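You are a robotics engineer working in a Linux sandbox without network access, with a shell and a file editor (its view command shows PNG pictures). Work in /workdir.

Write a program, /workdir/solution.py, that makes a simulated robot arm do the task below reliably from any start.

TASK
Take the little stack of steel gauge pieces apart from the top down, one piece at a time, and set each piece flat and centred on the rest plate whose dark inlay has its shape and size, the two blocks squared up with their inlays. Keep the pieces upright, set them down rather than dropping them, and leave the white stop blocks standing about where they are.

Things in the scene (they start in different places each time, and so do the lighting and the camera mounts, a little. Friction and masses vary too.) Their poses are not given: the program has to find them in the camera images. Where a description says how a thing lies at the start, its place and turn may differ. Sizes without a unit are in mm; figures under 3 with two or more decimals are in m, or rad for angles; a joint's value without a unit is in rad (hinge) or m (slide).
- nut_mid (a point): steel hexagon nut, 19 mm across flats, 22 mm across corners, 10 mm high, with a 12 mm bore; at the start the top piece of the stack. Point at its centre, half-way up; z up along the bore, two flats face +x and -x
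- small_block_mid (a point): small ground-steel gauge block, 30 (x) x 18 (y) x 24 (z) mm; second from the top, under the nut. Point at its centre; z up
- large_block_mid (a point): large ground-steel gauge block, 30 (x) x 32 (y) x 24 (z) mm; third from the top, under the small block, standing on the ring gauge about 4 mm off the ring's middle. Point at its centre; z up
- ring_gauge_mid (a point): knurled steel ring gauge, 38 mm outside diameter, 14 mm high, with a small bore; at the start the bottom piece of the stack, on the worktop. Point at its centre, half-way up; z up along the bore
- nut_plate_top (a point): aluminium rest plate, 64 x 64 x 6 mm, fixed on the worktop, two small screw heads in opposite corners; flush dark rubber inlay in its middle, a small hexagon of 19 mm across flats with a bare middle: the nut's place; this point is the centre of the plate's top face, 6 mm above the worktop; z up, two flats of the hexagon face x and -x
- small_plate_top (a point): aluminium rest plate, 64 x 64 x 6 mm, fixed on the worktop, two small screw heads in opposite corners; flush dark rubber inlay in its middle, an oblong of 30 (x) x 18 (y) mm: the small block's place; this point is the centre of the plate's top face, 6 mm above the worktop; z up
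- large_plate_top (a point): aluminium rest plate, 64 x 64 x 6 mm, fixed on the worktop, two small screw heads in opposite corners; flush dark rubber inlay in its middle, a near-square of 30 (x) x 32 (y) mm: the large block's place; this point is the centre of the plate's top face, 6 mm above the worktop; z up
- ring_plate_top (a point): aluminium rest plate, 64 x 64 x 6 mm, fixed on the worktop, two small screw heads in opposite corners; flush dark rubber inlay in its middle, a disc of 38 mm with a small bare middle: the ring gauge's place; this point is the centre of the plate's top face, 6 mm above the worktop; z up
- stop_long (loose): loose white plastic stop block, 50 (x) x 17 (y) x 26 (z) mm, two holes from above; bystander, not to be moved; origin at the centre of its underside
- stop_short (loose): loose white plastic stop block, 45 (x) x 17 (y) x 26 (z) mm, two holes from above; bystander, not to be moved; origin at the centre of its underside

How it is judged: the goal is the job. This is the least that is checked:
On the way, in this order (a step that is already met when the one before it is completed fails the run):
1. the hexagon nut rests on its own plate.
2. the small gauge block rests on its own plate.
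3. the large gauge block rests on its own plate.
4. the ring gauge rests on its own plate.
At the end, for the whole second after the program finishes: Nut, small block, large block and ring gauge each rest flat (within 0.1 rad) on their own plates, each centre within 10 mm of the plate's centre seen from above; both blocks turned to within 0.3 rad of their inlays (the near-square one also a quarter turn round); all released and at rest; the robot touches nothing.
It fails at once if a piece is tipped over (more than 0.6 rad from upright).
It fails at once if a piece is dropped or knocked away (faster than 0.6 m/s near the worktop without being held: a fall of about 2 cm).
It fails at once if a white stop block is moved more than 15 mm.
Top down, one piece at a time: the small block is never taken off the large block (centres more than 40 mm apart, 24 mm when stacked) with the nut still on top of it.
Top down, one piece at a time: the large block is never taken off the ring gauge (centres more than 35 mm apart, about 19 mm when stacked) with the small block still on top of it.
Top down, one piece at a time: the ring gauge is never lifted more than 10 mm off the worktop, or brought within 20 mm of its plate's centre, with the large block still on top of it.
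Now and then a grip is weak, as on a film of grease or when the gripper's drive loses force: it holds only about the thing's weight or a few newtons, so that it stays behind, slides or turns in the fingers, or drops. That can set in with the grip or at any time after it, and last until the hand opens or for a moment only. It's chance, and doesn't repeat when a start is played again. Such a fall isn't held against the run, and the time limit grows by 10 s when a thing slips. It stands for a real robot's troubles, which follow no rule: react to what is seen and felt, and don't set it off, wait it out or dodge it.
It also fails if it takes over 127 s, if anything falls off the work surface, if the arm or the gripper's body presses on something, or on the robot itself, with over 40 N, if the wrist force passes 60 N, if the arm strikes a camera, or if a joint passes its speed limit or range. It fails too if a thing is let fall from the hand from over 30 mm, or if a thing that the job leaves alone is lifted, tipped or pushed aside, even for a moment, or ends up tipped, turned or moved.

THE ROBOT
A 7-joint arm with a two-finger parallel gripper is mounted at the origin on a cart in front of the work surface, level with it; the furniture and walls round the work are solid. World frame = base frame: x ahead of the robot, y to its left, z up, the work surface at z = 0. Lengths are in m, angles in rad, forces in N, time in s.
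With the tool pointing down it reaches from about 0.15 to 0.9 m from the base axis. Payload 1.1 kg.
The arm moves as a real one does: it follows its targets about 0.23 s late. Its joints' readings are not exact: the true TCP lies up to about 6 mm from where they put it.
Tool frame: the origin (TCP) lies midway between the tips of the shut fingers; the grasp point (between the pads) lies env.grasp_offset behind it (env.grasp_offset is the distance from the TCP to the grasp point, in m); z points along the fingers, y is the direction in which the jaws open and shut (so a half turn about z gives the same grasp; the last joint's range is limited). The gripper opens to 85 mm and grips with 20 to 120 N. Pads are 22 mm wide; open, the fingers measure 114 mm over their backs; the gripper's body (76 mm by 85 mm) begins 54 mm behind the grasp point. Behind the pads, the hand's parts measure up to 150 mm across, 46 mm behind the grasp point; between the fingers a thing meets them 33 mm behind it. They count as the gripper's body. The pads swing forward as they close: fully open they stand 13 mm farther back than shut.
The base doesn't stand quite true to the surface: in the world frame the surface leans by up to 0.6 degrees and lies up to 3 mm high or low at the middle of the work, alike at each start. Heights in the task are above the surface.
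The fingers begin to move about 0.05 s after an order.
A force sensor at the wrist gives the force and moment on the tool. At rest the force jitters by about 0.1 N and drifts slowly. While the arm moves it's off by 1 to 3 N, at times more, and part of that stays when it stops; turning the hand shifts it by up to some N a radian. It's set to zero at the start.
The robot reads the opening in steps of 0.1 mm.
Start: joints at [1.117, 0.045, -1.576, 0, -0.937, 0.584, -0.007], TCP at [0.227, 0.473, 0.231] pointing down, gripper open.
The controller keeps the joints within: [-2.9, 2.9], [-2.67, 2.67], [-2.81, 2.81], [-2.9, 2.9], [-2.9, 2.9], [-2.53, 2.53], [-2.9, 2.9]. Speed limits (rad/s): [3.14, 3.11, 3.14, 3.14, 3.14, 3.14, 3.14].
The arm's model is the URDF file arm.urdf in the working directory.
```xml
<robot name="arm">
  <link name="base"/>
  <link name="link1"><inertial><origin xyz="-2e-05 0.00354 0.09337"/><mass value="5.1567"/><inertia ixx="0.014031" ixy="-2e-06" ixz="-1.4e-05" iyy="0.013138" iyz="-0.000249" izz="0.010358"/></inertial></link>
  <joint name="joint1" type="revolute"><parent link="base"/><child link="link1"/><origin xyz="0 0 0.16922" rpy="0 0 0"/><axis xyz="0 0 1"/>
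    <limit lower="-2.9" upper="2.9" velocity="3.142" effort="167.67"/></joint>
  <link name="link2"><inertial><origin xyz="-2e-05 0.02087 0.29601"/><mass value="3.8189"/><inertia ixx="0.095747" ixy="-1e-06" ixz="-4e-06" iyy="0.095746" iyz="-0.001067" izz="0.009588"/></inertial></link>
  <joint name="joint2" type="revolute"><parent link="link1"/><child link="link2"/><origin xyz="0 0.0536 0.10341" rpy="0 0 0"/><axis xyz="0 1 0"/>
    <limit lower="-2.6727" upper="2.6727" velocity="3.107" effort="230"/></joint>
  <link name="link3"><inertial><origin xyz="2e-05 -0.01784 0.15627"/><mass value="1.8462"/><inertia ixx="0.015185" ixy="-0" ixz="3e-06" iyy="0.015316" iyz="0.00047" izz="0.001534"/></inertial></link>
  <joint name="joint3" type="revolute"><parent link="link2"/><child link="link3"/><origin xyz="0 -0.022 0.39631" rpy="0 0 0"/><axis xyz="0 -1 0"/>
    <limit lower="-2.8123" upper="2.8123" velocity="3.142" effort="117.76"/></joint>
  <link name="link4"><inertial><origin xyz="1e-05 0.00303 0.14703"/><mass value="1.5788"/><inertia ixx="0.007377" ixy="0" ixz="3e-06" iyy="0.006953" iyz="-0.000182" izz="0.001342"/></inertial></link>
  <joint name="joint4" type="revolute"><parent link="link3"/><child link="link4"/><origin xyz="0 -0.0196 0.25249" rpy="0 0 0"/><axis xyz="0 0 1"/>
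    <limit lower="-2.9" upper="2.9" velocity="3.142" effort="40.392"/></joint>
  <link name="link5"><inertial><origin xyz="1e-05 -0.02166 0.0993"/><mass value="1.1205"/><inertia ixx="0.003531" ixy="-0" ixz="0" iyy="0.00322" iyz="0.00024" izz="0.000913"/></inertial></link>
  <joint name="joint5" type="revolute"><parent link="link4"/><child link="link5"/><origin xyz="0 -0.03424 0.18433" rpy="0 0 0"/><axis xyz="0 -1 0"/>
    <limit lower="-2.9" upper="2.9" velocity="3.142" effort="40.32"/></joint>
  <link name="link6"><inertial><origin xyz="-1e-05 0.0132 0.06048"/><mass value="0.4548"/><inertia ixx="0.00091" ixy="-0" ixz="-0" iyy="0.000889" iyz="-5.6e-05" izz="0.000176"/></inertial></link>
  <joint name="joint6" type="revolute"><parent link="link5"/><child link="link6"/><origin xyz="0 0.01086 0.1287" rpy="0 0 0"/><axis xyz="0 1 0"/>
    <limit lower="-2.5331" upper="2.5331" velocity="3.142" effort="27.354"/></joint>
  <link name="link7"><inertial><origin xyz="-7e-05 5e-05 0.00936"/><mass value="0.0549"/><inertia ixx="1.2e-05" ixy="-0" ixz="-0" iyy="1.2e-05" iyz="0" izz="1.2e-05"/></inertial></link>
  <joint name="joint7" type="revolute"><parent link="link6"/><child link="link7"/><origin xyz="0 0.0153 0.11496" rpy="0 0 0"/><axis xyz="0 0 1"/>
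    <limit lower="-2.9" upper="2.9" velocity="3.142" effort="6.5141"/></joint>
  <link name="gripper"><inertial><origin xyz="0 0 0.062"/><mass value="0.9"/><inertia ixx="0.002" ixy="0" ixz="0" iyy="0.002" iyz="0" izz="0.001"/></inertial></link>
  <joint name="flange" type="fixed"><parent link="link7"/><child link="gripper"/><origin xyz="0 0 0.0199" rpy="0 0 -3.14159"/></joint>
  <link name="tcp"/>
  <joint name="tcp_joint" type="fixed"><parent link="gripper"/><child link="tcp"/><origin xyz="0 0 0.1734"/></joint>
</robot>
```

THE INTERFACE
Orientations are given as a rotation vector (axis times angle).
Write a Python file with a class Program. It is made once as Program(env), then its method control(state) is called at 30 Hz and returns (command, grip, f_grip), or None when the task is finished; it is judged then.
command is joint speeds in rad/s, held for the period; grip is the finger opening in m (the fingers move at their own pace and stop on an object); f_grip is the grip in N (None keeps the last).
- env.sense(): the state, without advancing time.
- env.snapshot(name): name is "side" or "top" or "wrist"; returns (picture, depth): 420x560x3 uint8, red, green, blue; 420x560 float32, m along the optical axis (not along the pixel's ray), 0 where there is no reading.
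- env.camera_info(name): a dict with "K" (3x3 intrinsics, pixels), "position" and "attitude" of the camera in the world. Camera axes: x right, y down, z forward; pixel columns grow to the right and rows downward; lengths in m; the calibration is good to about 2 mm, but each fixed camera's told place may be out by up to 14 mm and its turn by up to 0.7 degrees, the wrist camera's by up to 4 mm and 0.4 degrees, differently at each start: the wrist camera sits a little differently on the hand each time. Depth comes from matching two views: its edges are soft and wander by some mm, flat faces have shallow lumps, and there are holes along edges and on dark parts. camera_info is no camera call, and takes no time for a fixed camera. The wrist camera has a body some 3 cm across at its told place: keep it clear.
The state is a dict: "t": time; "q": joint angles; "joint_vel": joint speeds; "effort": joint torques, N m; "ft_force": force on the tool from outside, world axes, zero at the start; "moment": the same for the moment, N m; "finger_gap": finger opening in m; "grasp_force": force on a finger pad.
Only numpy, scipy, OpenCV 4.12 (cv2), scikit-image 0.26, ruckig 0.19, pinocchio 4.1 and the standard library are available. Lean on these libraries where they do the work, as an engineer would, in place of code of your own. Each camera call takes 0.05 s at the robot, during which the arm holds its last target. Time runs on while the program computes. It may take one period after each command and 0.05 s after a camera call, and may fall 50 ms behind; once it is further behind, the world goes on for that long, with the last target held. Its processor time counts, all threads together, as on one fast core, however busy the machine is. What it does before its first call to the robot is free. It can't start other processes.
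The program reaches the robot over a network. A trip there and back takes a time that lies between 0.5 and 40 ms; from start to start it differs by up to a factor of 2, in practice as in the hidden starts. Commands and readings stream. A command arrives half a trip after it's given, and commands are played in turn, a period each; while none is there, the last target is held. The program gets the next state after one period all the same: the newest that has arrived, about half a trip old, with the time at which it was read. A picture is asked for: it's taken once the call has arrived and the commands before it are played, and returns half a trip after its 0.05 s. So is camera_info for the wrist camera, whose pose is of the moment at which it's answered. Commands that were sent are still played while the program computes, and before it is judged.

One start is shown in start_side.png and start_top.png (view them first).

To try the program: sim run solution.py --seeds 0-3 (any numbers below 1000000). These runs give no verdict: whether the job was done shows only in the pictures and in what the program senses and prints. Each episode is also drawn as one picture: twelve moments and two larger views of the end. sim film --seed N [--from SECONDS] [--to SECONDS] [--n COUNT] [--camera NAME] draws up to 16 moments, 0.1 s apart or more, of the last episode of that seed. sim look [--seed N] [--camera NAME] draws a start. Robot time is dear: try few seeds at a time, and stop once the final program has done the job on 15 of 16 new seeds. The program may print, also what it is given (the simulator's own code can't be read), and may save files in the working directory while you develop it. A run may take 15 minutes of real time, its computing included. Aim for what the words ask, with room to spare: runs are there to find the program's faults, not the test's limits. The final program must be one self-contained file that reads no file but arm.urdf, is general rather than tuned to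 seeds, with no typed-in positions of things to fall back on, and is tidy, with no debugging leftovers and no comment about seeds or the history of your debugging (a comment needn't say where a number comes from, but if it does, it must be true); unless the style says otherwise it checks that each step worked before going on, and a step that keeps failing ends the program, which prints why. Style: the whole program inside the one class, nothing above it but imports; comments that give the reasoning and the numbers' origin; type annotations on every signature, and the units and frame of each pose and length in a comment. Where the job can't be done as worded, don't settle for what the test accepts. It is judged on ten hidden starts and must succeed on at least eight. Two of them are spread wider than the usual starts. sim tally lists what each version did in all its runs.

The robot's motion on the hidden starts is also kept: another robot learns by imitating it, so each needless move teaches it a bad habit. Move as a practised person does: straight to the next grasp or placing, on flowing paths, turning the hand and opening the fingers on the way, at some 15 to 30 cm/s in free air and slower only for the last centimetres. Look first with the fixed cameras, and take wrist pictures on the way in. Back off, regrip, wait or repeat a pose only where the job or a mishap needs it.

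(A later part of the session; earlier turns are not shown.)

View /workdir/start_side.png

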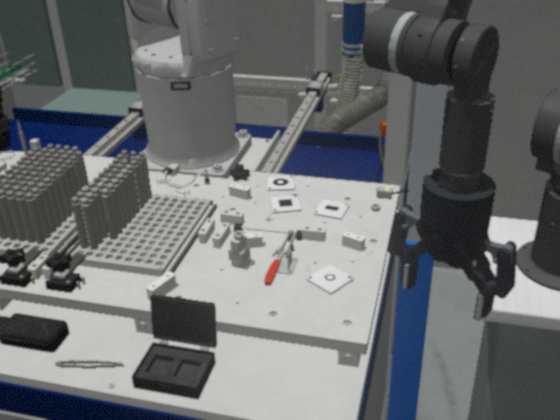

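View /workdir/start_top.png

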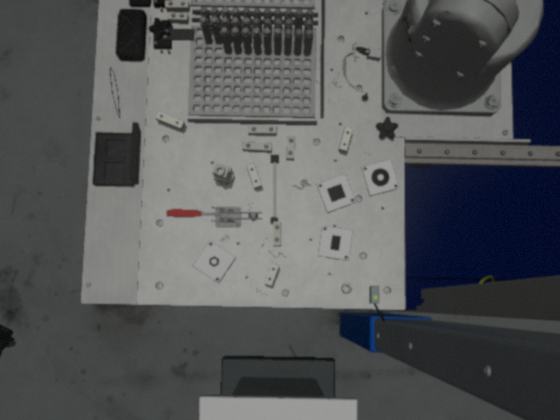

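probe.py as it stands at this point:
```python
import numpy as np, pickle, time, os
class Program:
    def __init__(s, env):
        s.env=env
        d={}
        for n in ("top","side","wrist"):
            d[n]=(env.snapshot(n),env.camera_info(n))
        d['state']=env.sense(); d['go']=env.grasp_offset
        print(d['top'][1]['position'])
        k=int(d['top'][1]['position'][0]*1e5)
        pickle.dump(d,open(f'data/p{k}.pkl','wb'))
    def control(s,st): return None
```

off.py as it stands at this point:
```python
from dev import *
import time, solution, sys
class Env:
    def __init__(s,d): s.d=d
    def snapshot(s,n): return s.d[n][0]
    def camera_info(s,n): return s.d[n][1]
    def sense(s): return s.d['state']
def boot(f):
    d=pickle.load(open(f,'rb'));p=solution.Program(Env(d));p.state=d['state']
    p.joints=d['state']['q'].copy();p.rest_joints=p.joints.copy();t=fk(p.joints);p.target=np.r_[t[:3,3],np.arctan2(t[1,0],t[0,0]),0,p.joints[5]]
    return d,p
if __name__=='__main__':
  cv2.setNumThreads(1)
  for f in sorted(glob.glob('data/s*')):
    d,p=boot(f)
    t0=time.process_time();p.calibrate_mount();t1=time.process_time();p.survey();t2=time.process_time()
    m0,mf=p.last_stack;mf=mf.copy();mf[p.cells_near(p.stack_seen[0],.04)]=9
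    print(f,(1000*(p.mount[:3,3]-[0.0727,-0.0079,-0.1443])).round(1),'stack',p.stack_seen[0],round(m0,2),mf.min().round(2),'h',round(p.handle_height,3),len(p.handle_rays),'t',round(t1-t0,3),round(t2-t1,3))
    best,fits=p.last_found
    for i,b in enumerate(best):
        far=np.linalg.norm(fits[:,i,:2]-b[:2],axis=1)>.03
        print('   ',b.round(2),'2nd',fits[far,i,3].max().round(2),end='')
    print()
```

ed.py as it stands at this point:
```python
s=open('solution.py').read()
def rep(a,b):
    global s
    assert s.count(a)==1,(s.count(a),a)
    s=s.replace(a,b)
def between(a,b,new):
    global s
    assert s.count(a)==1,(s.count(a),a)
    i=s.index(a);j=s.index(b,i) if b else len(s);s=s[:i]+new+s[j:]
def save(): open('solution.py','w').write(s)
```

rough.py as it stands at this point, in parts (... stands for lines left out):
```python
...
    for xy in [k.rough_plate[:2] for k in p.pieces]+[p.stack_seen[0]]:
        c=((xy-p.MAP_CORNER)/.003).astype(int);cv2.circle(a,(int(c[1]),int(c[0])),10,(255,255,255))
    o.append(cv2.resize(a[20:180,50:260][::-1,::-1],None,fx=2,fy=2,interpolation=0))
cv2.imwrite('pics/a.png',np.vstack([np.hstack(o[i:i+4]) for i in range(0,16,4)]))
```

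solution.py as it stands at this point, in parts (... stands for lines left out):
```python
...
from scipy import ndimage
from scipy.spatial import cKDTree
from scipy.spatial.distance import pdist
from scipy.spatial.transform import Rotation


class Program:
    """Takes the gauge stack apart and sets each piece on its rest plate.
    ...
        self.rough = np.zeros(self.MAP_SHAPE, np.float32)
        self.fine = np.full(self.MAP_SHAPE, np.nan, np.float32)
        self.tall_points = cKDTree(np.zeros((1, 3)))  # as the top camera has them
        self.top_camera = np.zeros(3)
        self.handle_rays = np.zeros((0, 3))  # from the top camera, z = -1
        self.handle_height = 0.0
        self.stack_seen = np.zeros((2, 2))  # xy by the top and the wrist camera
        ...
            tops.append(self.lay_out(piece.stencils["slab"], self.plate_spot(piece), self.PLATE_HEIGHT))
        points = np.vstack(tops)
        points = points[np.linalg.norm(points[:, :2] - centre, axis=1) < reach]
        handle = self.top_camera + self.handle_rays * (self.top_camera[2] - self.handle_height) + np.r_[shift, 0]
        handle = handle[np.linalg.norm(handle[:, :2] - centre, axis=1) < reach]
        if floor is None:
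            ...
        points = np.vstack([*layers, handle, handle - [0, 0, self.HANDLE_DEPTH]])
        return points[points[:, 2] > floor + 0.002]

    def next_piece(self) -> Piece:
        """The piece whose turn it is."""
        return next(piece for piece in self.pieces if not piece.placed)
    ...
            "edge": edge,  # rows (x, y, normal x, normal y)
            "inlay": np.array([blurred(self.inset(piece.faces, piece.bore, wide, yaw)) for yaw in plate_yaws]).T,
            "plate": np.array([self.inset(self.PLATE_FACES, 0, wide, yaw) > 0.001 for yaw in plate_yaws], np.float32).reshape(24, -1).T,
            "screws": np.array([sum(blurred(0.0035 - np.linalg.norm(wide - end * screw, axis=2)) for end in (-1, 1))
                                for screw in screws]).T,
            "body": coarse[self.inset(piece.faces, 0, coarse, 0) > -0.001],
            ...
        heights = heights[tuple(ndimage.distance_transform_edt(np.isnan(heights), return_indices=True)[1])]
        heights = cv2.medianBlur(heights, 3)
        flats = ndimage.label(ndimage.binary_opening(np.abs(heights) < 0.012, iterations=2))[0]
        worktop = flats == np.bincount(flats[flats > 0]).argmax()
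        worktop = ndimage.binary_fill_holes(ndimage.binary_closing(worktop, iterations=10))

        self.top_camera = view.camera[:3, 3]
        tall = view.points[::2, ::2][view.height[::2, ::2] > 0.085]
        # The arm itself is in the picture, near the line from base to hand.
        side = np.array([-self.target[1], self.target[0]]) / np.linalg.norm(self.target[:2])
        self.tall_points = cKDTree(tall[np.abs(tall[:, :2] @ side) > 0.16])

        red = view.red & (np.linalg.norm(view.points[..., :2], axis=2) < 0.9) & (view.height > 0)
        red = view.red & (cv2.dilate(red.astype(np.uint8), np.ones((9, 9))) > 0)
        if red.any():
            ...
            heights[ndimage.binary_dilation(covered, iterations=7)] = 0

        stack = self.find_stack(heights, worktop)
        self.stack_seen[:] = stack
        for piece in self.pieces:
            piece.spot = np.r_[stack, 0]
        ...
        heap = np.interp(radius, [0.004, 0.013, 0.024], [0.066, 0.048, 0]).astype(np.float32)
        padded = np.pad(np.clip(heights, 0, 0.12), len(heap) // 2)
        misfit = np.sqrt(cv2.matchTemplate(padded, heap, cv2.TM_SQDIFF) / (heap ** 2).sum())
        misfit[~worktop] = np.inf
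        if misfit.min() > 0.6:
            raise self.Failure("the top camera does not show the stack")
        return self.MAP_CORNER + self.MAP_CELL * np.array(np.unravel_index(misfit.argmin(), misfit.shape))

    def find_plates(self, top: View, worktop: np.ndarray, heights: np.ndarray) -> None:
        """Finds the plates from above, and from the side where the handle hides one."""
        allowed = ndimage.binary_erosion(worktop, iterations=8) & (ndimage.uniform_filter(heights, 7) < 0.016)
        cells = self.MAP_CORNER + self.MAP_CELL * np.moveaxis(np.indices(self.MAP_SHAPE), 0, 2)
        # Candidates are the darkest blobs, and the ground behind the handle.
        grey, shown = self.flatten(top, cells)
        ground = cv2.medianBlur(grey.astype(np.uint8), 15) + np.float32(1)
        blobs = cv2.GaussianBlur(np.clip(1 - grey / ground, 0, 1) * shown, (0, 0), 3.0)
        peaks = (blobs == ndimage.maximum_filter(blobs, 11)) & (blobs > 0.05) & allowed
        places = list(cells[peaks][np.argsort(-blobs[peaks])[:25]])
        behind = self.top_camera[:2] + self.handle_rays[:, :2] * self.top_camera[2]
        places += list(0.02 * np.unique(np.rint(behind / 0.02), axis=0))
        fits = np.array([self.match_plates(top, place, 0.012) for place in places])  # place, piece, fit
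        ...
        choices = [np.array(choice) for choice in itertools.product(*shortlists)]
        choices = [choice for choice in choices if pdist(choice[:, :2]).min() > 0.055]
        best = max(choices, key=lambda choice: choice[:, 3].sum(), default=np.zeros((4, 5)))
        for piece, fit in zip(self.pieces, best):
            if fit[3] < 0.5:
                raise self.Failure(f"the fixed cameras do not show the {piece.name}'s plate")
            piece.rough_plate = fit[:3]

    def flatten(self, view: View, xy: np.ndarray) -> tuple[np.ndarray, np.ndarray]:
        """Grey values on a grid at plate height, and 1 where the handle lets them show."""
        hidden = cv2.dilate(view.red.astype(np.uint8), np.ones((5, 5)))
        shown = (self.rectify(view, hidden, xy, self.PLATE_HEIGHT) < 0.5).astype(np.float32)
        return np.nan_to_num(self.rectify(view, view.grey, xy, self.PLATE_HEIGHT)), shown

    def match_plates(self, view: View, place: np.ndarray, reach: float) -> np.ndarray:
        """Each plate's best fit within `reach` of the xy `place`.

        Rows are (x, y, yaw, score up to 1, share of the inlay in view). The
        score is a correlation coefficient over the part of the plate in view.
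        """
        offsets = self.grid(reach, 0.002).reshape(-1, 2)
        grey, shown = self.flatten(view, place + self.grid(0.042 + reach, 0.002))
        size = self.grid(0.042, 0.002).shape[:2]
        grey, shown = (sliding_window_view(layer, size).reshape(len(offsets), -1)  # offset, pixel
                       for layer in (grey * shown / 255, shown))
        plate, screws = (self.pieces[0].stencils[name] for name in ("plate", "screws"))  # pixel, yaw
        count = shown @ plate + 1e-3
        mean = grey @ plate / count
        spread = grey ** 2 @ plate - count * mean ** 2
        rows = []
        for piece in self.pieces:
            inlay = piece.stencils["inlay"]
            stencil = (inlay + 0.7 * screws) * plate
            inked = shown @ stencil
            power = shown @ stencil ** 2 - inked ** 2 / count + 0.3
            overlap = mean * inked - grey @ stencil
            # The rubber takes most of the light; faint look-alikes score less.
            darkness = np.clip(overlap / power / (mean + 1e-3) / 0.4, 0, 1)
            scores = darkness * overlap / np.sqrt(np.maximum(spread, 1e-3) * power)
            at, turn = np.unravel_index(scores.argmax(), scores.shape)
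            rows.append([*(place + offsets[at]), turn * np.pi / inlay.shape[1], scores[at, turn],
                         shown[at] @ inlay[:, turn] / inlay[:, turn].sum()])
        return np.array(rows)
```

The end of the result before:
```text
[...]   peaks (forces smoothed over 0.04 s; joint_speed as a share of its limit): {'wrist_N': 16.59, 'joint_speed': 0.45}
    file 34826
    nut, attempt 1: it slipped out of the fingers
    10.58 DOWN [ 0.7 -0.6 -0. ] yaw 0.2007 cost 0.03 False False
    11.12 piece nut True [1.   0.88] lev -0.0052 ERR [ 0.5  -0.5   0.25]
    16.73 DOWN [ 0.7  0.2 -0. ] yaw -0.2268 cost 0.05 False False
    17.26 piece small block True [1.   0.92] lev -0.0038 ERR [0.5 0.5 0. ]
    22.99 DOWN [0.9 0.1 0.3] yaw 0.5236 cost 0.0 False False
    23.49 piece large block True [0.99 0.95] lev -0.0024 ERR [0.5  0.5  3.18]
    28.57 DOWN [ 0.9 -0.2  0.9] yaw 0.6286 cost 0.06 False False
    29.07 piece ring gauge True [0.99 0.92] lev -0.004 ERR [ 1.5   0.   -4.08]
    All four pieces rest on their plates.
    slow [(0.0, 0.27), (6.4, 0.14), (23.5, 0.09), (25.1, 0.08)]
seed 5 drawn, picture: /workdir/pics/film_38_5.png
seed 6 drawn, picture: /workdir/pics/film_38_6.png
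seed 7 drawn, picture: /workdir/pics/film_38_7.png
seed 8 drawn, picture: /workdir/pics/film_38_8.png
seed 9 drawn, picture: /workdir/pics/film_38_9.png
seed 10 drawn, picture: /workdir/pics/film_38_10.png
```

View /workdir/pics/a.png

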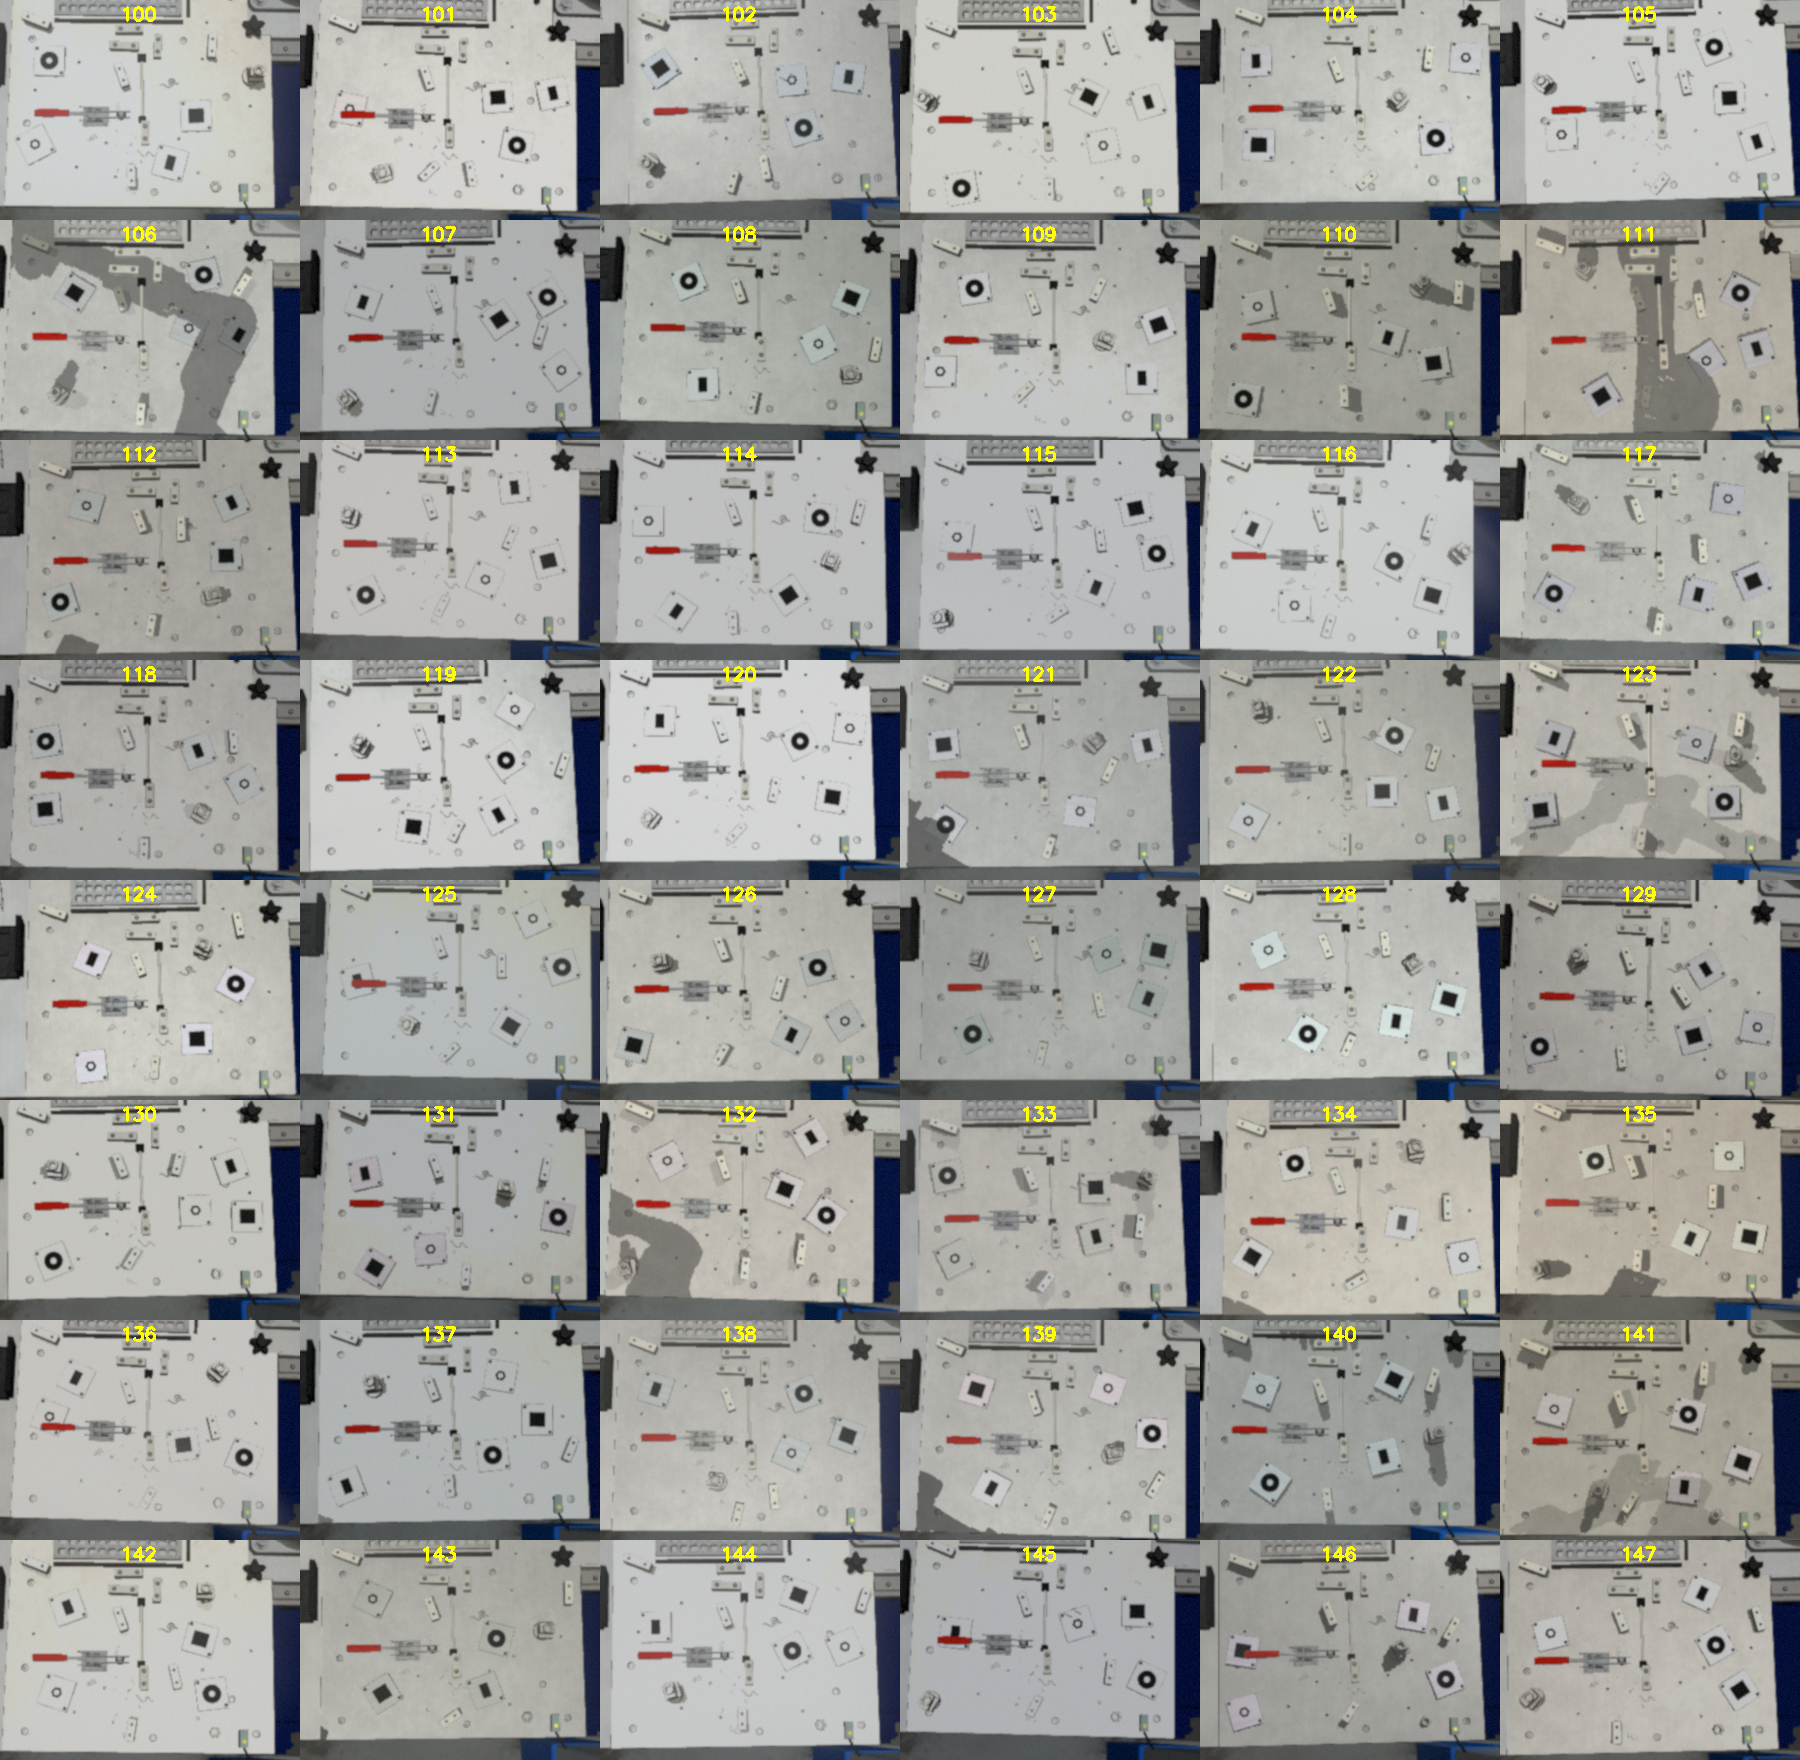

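```bash
cd /workdir; rm pics/L*; for s in 101 103 106 111 116 121 123 125 141 145; do sim run probe.py --seeds $s >/dev/null; mv data/p*.pkl data/s$s.pkl; done
cat > surv.py <<'E'
from off import *
import types
src=open('solution.py').read().replace("        for piece, fit in zip(self.pieces, best):","        self.dbg=(best,fits)\n        for piece, fit in zip(self.pieces, best):").replace("        if misfit.min() > 0.6","        self.mf=misfit.copy()\n        if misfit.min() > 0.6")
open('sdbg.py','w').write(src);import sdbg,off;off.solution=sdbg
o=[]
for f in sorted(glob.glob(sys.argv[1])):
    d,p=boot(f);p.calibrate_mount()
    try:p.survey()
    except Exception as e: print('FAIL',e)
    best,fits=p.dbg;m0=p.mf.min();p.mf[p.cells_near(p.stack_seen[0],.04)]=9
    print(f,(1000*(p.mount[:3,3]-[0.0727,-0.0079,-0.1443])).round(1),'stack',m0.round(2),p.mf.min().round(2),end=' ')
    v=p.fixed_view('top');im=d['top'][0][0][...,::-1].copy()
    for i,b in enumerate(best):
        far=np.linalg.norm(fits[:,i,None,:2]-best[None,:,:2],axis=2).min(1)>.03
        print(' |',b[2:].round(2),fits[far,i,3].max().round(2),end='')
    for i,xy in enumerate(list(best[:,:2])+[p.stack_seen[0]]):
        q=(np.r_[xy,.006]-v.camera[:3,3])@v.camera[:3,:3];u=v.intrinsics@q/q[2];cv2.putText(im,'NSLRx'[i],(int(u[0])-4,int(u[1])+4),0,.4,(0,255,0))
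    print();o.append(cv2.resize(im[110:330,130:440],None,fx=1.5,fy=1.5))
while len(o)%4:o.append(o[0]*0)
cv2.imwrite('pics/a.png',np.vstack([np.hstack(o[i:i+4]) for i in range(0,len(o),4)]))
E
python surv.py 'data/s1??.pkl'
```

View /workdir/pics/a.png

```text
data/s101.pkl [ 0.8 -0.5  3.7] stack 0.27 0.55  | [3.01 0.94 0.42] 0.76 | [0.26 0.98 1.  ] 0.79 | [0.13 0.98 1.  ] 0.46 | [3.01 0.98 1.  ] 0.34
data/s103.pkl [ 0.1 -1.7  3.4] stack 0.31 0.54  | [0.26 0.92 1.  ] 0.82 | [0.26 0.97 1.  ] 0.7 | [2.62 0.98 1.  ] 0.45 | [0.13 0.98 1.  ] 0.31
data/s106.pkl [-1.1 -0.7  3.1] stack 0.24 0.55  | [2.36 0.68 1.  ] 0.66 | [2.62 0.93 1.  ] 0.69 | [2.62 0.98 1.  ] 0.54 | [0.26 0.97 1.  ] 0.39
data/s111.pkl [ 0.9 -1.1  1.9] stack 0.28 0.61  | [0.79 0.79 1.  ] 0.72 | [0.26 0.98 1.  ] 0.67 | [0.52 0.98 1.  ] 0.55 | [2.62 0.98 1.  ] 0.43
data/s116.pkl [-4.   2.1  0.9] stack 0.39 0.51  | [0.   0.94 1.  ] 0.73 | [2.75 0.98 1.  ] 0.68 | [2.88 0.99 1.  ] 0.36 | [2.75 0.98 1.  ] 0.26
data/s121.pkl [-3.6 -2.5  4.9] stack 0.27 0.51  | [3.01 0.95 1.  ] 0.76 | [0.26 0.97 1.  ] 0.78 | [0.13 0.99 1.  ] 0.46 | [1.44 0.81 1.  ] 0.27
data/s123.pkl [0.1 0.3 2.9] stack 0.34 0.49  | [2.88 0.93 1.  ] 0.74 | [2.88 0.97 1.  ] 0.7 | [0.13 0.97 1.  ] 0.65 | [0.   0.98 1.  ] 0.54
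data/s125.pkl [-1.  -1.6  2.4] stack 0.27 0.55  | [0.39 0.93 1.  ] 0.68 | [0.26 0.98 0.21] 0.71 | [2.62 0.99 1.  ] 0.4 | [0.26 0.98 1.  ] 0.29
data/s141.pkl [ 1.3 -1.1  4.4] stack 0.26 0.56  | [2.88 0.94 1.  ] 0.73 | [3.01 0.96 1.  ] 0.76 | [2.75 0.98 1.  ] 0.65 | [2.88 0.96 1.  ] 0.63
data/s145.pkl [ 0.7 -0.7  6. ] stack 0.22 0.55  | [0.26 0.88 1.  ] 0.68 | [3.01 0.97 0.47] 0.71 | [0.   0.99 1.  ] 0.4 | [2.75 0.97 1.  ] 0.3
```

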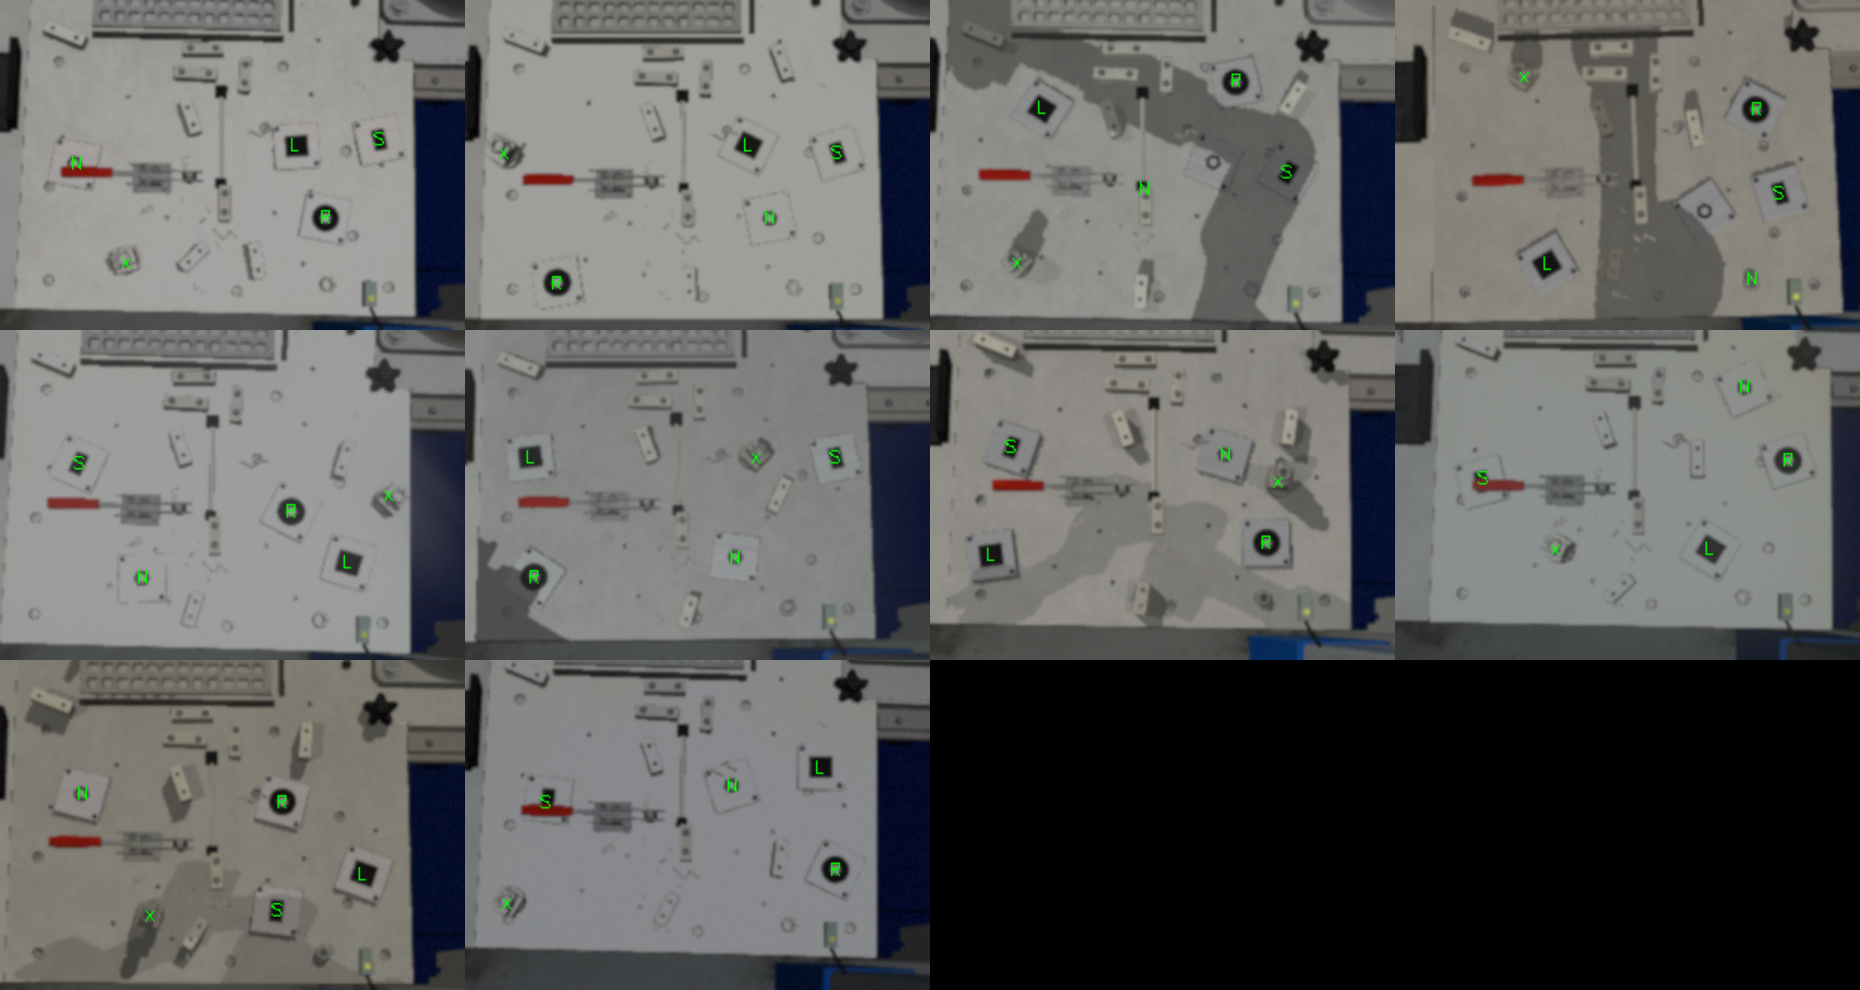

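```bash
cd /workdir; python - <<'E'
from ed import *
between("    def flatten(",None,'''    def flatten(self, view: View, xy: np.ndarray) -> tuple[np.ndarray, np.ndarray]:
        """Grey values on a grid at plate height, and 1 where the handle lets them show."""
        hidden = cv2.dilate(view.red.astype(np.uint8), np.ones((5, 5)))
        shown = (self.rectify(view, hidden, xy, self.PLATE_HEIGHT) < 0.5).astype(np.float32)
        return np.nan_to_num(self.rectify(view, view.grey, xy, self.PLATE_HEIGHT)), shown

    @staticmethod
    def ink(grey: np.ndarray, cells: float) -> np.ndarray:
        """Darkness (0 to 1) of marks under `cells` wide; broader shadows drop out."""
        kernel = cv2.getStructuringElement(cv2.MORPH_ELLIPSE, (int(cells) | 1, int(cells) | 1))
        return 1 - (grey + 1) / (cv2.morphologyEx(grey, cv2.MORPH_CLOSE, kernel) + 1)

    def match_plates(self, view: View, place: np.ndarray, reach: float) -> np.ndarray:
        """Each plate's best fit within `reach` of the xy `place`.

        Rows are (x, y, yaw, score up to 1, share of the inlay in view). The
        score is a correlation coefficient over the part of the plate in view.
        """
        offsets = self.grid(reach, 0.002).reshape(-1, 2)
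        grey, clear = self.flatten(view, place + self.grid(0.042 + reach, 0.002))

        def windows(layer: np.ndarray) -> np.ndarray:  # offset, pixel
            return sliding_window_view(layer * clear, self.grid(0.042, 0.002).shape[:2]).reshape(len(offsets), -1)

        shown, dots = windows(clear), windows(self.ink(grey, 7))
        plate, heads = (self.pieces[0].stencils[name] for name in ("plate", "screws"))  # pixel, yaw
        count = shown @ plate + 1e-3
        # Both screw heads, if in view, tell a plate from other dark things.
        screwed = np.min([(dots @ head + 0.2) / (shown @ head ** 2 + 1) for head in heads], axis=0)
        rows = []
        for piece in self.pieces:
            ink = windows(self.ink(grey, (piece.faces[:, 1].min() + 0.008) / 0.002))
            inlay = piece.stencils["inlay"]
            stencil = (inlay + 0.7 * heads.sum(axis=0)) * plate
            mean, drawn = ink @ plate / count, shown @ stencil
            spread = np.maximum(ink ** 2 @ plate - count * mean ** 2, 1e-3)
            power = shown @ stencil ** 2 - drawn ** 2 / count + 0.3
            overlap = ink @ stencil - mean * drawn
            # The rubber takes most of the light; faint look-alikes score less.
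            darkness = np.clip(overlap / power / 0.4, 0, 1)
            scores = overlap / np.sqrt(spread * power) * darkness * np.clip(0.7 + 1.5 * screwed, 0, 1)
            at, turn = np.unravel_index(scores.argmax(), scores.shape)
            rows.append([*(place + offsets[at]), turn * np.pi / inlay.shape[1], scores[at, turn],
                         shown[at] @ inlay[:, turn] / inlay[:, turn].sum()])
        return np.array(rows)
''')
between('''            "screws": np.array''','''            "body"''','''            "screws": np.array([np.array([blurred(0.0035 - np.linalg.norm(wide - end * screw, axis=2))
                                          for screw in screws]).T for end in (-1, 1)]),
''')
between("        ground = cv2.medianBlur","        places = list",'''        blobs = cv2.GaussianBlur(self.ink(grey, 0.046 / self.MAP_CELL) * shown, (0, 0), 3.0)
        # The nut's thin inlay is lost beside a shadow at that scale.
        rings = cv2.GaussianBlur(self.ink(grey, 0.015 / self.MAP_CELL) * shown, (0, 0), 2.5)
        places = []
        for layer in (blobs, rings):
            peaks = (layer == ndimage.maximum_filter(layer, 11)) & (layer > 0.05) & allowed
            places += list(cells[peaks][np.argsort(-layer[peaks])[:14]])
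''')
rep("        places = list(cells[peaks][np.argsort(-blobs[peaks])[:25]])\n","")
rep("ndimage.uniform_filter(heights, 7) < 0.016","np.abs(ndimage.uniform_filter(heights, 7)) < 0.016")
between("        worktop = flats ==","\n        self.top_camera =","""        worktop = convex_hull_image(flats == np.bincount(flats[flats > 0]).argmax())
""")
rep("from scipy.spatial.transform import Rotation\n","from scipy.spatial.transform import Rotation\nfrom skimage.morphology import convex_hull_image\n")
between("        red = view.red & (np.linalg","        self.stack_seen[:]",'''        # The handle is placed by its colour, which is sharper than its depth.
        red = view.red & (np.linalg.norm(view.points[..., :2], axis=2) < 0.9) & (view.height > 0)
        red = view.red & (cv2.dilate(red.astype(np.uint8), np.ones((9, 9))) > 0)
        handle = np.zeros(self.MAP_SHAPE, bool)
        if red.any():
            pixels = np.argwhere(red)[:, ::-1]
            rays = np.c_[pixels, np.ones(len(pixels))] @ np.linalg.inv(view.intrinsics).T @ view.camera[:3, :3].T
            self.handle_rays = rays / -rays[:, 2:]
            self.handle_height = float(np.nanpercentile(view.height[red], 90)) + self.BLUR_LOSS
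            handle = ~np.isnan(self.to_map(self.handle_points()[:, :2], self.handle_points()[:, 2]))

        stack = self.find_stack(np.where(ndimage.binary_dilation(handle, iterations=2), 0, heights), worktop)
        heights[ndimage.binary_dilation(handle, iterations=7)] = 0  # with its blur
''')
rep("self.top_camera + self.handle_rays * (self.top_camera[2] - self.handle_height) + np.r_[shift, 0]","self.handle_points() + np.r_[shift, 0]")
rep("    def next_piece(",'''    def handle_points(self) -> np.ndarray:
        """The top of the clamp's handle as (x, y, height), as the top camera has it."""
        return self.top_camera + self.handle_rays * (self.top_camera[2] - self.handle_height)

    def next_piece(''')
rep("""        misfit[~worktop] = np.inf
""","""        # The clamp is a similar heap, but only some 45 mm tall.
        misfit += 20 * np.maximum(0.055 - ndimage.maximum_filter(heights, 5), 0)
        misfit[~worktop] = np.inf
""")
rep("misfit.min() > 0.6:","misfit.min() > 0.65:")
save()
E
sed -i 's/if misfit.min() > 0.6")/if misfit.min() > 0.6")/' surv.py; time OMP_NUM_THREADS=1 OPENBLAS_NUM_THREADS=1 python surv.py 'data/s*.pkl'
```

View /workdir/pics/a.png

```text
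data/s00.pkl [ 1.5 -1.7  2.8] stack 0.25 0.81  | [0.26 0.97 1.  ] 0.82 | [2.49 0.98 1.  ] 0.71 | [2.75 0.98 1.  ] 0.56 | [3.01 0.98 1.  ] 0.55
data/s01.pkl [0.9 2.4 2.6] stack 0.38 0.88  | [3.01 0.95 1.  ] 0.62 | [0.   0.97 1.  ] 0.71 | [0.   0.98 1.  ] 0.35 | [2.88 0.98 1.  ] 0.28
data/s02.pkl [ 2.4 -0.6  1. ] stack 0.28 0.86  | [1.18 0.67 1.  ] 0.51 | [2.75 0.98 1.  ] 0.49 | [0.13 0.98 1.  ] 0.53 | [2.75 0.98 1.  ] 0.56
data/s03.pkl [-1.3 -0.4  4.2] stack 0.36 0.62  | [2.75 0.92 1.  ] 0.81 | [0.   0.98 1.  ] 0.69 | [0.52 0.99 1.  ] 0.33 | [2.88 0.98 1.  ] 0.25
data/s04.pkl [-1.9 -0.3  0.4] stack 0.3 0.7  | [2.75 0.93 1.  ] 0.73 | [0.   0.98 1.  ] 0.71 | [3.01 0.99 0.61] 0.32 | [0.13 0.98 1.  ] 0.28
data/s05.pkl [-3.6 -1.   0. ] stack 0.24 0.65  | [2.62 0.92 1.  ] 0.66 | [2.88 0.97 1.  ] 0.7 | [0.39 0.98 1.  ] 0.32 | [2.62 0.98 1.  ] 0.3
data/s06.pkl [-0.5 -1.5  4.9] stack 0.18 0.71  | [2.88 0.93 1.  ] 0.56 | [0.39 0.98 1.  ] 0.72 | [0.39 0.97 1.  ] 0.28 | [3.01 0.98 1.  ] 0.25
data/s07.pkl [-0.6  0.8  2.9] stack 0.25 0.64  | [0.39 0.92 1.  ] 0.85 | [2.88 0.98 1.  ] 0.69 | [0.13 0.97 1.  ] 0.38 | [0.65 0.97 1.  ] 0.3
data/s08.pkl [-0.2  1.4  3.4] stack 0.25 0.63  | [3.01 0.96 1.  ] 0.86 | [2.88 0.98 1.  ] 0.69 | [3.01 0.98 1.  ] 0.35 | [0.13 0.98 1.  ] 0.25
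data/s09.pkl [-0.3 -1.9  2.1] stack 0.36 1.14  | [0.52 0.91 1.  ] 0.86 | [2.62 0.97 1.  ] 0.65 | [0.39 0.98 1.  ] 0.32 | [0.26 0.98 1.  ] 0.23
data/s10.pkl [1.5 2.2 0.9] stack 0.23 0.69  | [0.39 0.95 1.  ] 0.6 | [3.01 0.98 1.  ] 0.69 | [0.52 0.98 1.  ] 0.27 | [0.52 0.99 1.  ] 0.23
data/s101.pkl [ 0.8 -0.5  3.7] stack 0.27 0.63  | [3.01 0.86 0.42] 0.69 | [0.26 0.97 1.  ] 0.7 | [0.13 0.98 1.  ] 0.35 | [3.01 0.98 1.  ] 0.29
data/s103.pkl [ 0.1 -1.7  3.4] stack 0.32 0.54  | [0.26 0.92 1.  ] 0.81 | [0.26 0.97 1.  ] 0.69 | [2.62 0.97 1.  ] 0.35 | [0.13 0.97 1.  ] 0.26
data/s106.pkl [-1.1 -0.7  3.1] stack 0.24 0.57  | [2.75 0.94 1.  ] 0.68 | [2.62 0.97 1.  ] 0.69 | [2.62 0.98 1.  ] 0.41 | [0.26 0.97 1.  ] 0.38
data/s11.pkl [ 2.7 -1.2 -0.3] stack 0.24 0.43  | [2.75 0.93 1.  ] 0.8 | [0.   0.98 1.  ] 0.72 | [0.39 0.98 1.  ] 0.37 | [0.   0.97 1.  ] 0.3
data/s111.pkl [ 0.9 -1.1  1.9] stack 0.28 0.64  | [0.52 0.93 1.  ] 0.58 | [0.26 0.98 1.  ] 0.59 | [0.52 0.98 1.  ] 0.34 | [2.62 0.98 1.  ] 0.32
data/s116.pkl [-4.   2.1  0.9] stack 0.39 0.74  | [0.   0.93 1.  ] 0.71 | [2.75 0.99 1.  ] 0.65 | [2.88 0.99 1.  ] 0.27 | [2.75 0.98 1.  ] 0.22
data/s12.pkl [-2.3 -0.   4.7] stack 0.28 0.61  | [2.62 0.94 1.  ] 0.85 | [0.   0.97 1.  ] 0.72 | [0.   0.98 1.  ] 0.34 | [2.75 0.98 1.  ] 0.31
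data/s121.pkl [-3.6 -2.5  4.9] stack 0.27 0.72  | [3.01 0.97 1.  ] 0.76 | [0.26 0.97 1.  ] 0.74 | [0.13 0.99 1.  ] 0.37 | [2.62 0.96 1.  ] 0.24
data/s123.pkl [0.1 0.3 2.9] stack 0.34 0.59  | [2.88 0.92 1.  ] 0.67 | [2.88 0.97 1.  ] 0.69 | [0.13 0.98 1.  ] 0.49 | [0.   0.97 1.  ] 0.4
data/s125.pkl [-1.  -1.6  2.4] stack 0.27 0.62  | [0.39 0.93 1.  ] 0.66 | [0.26 0.96 0.2 ] 0.74 | [2.62 0.99 1.  ] 0.35 | [0.26 0.97 1.  ] 0.25
data/s13.pkl [-0.7 -2.2  3.7] stack 0.19 0.92  | [2.49 0.94 1.  ] 0.7 | [0.39 0.99 1.  ] 0.71 | [3.01 0.99 1.  ] 0.3 | [0.   0.97 0.45] 0.23
data/s14.pkl [ 0.8 -1.2  2.7] stack 0.25 0.77  | [0.26 0.93 1.  ] 0.56 | [2.62 0.98 1.  ] 0.72 | [0.   0.98 1.  ] 0.33 | [2.88 0.98 1.  ] 0.25
data/s141.pkl [ 1.3 -1.1  4.4] stack 0.26 0.57  | [0.52 0.61 1.  ] 0.52 | [3.01 0.98 1.  ] 0.46 | [2.75 0.98 1.  ] 0.4 | [2.88 0.98 1.  ] 0.44
data/s145.pkl [ 0.7 -0.7  6. ] stack 0.22 0.57  | [0.26 0.88 1.  ] 0.67 | [3.01 0.97 0.54] 0.76 | [0.   0.98 1.  ] 0.31 | [2.75 0.98 1.  ] 0.29
data/s15.pkl [-1.   3.3  3.6] stack 0.25 0.53  | [3.01 0.94 1.  ] 0.77 | [0.39 0.98 1.  ] 0.69 | [0.52 0.98 1.  ] 0.28 | [0.52 0.98 1.  ] 0.24

real	0m18.677s
user	0m18.105s
sys	0m0.565s
```

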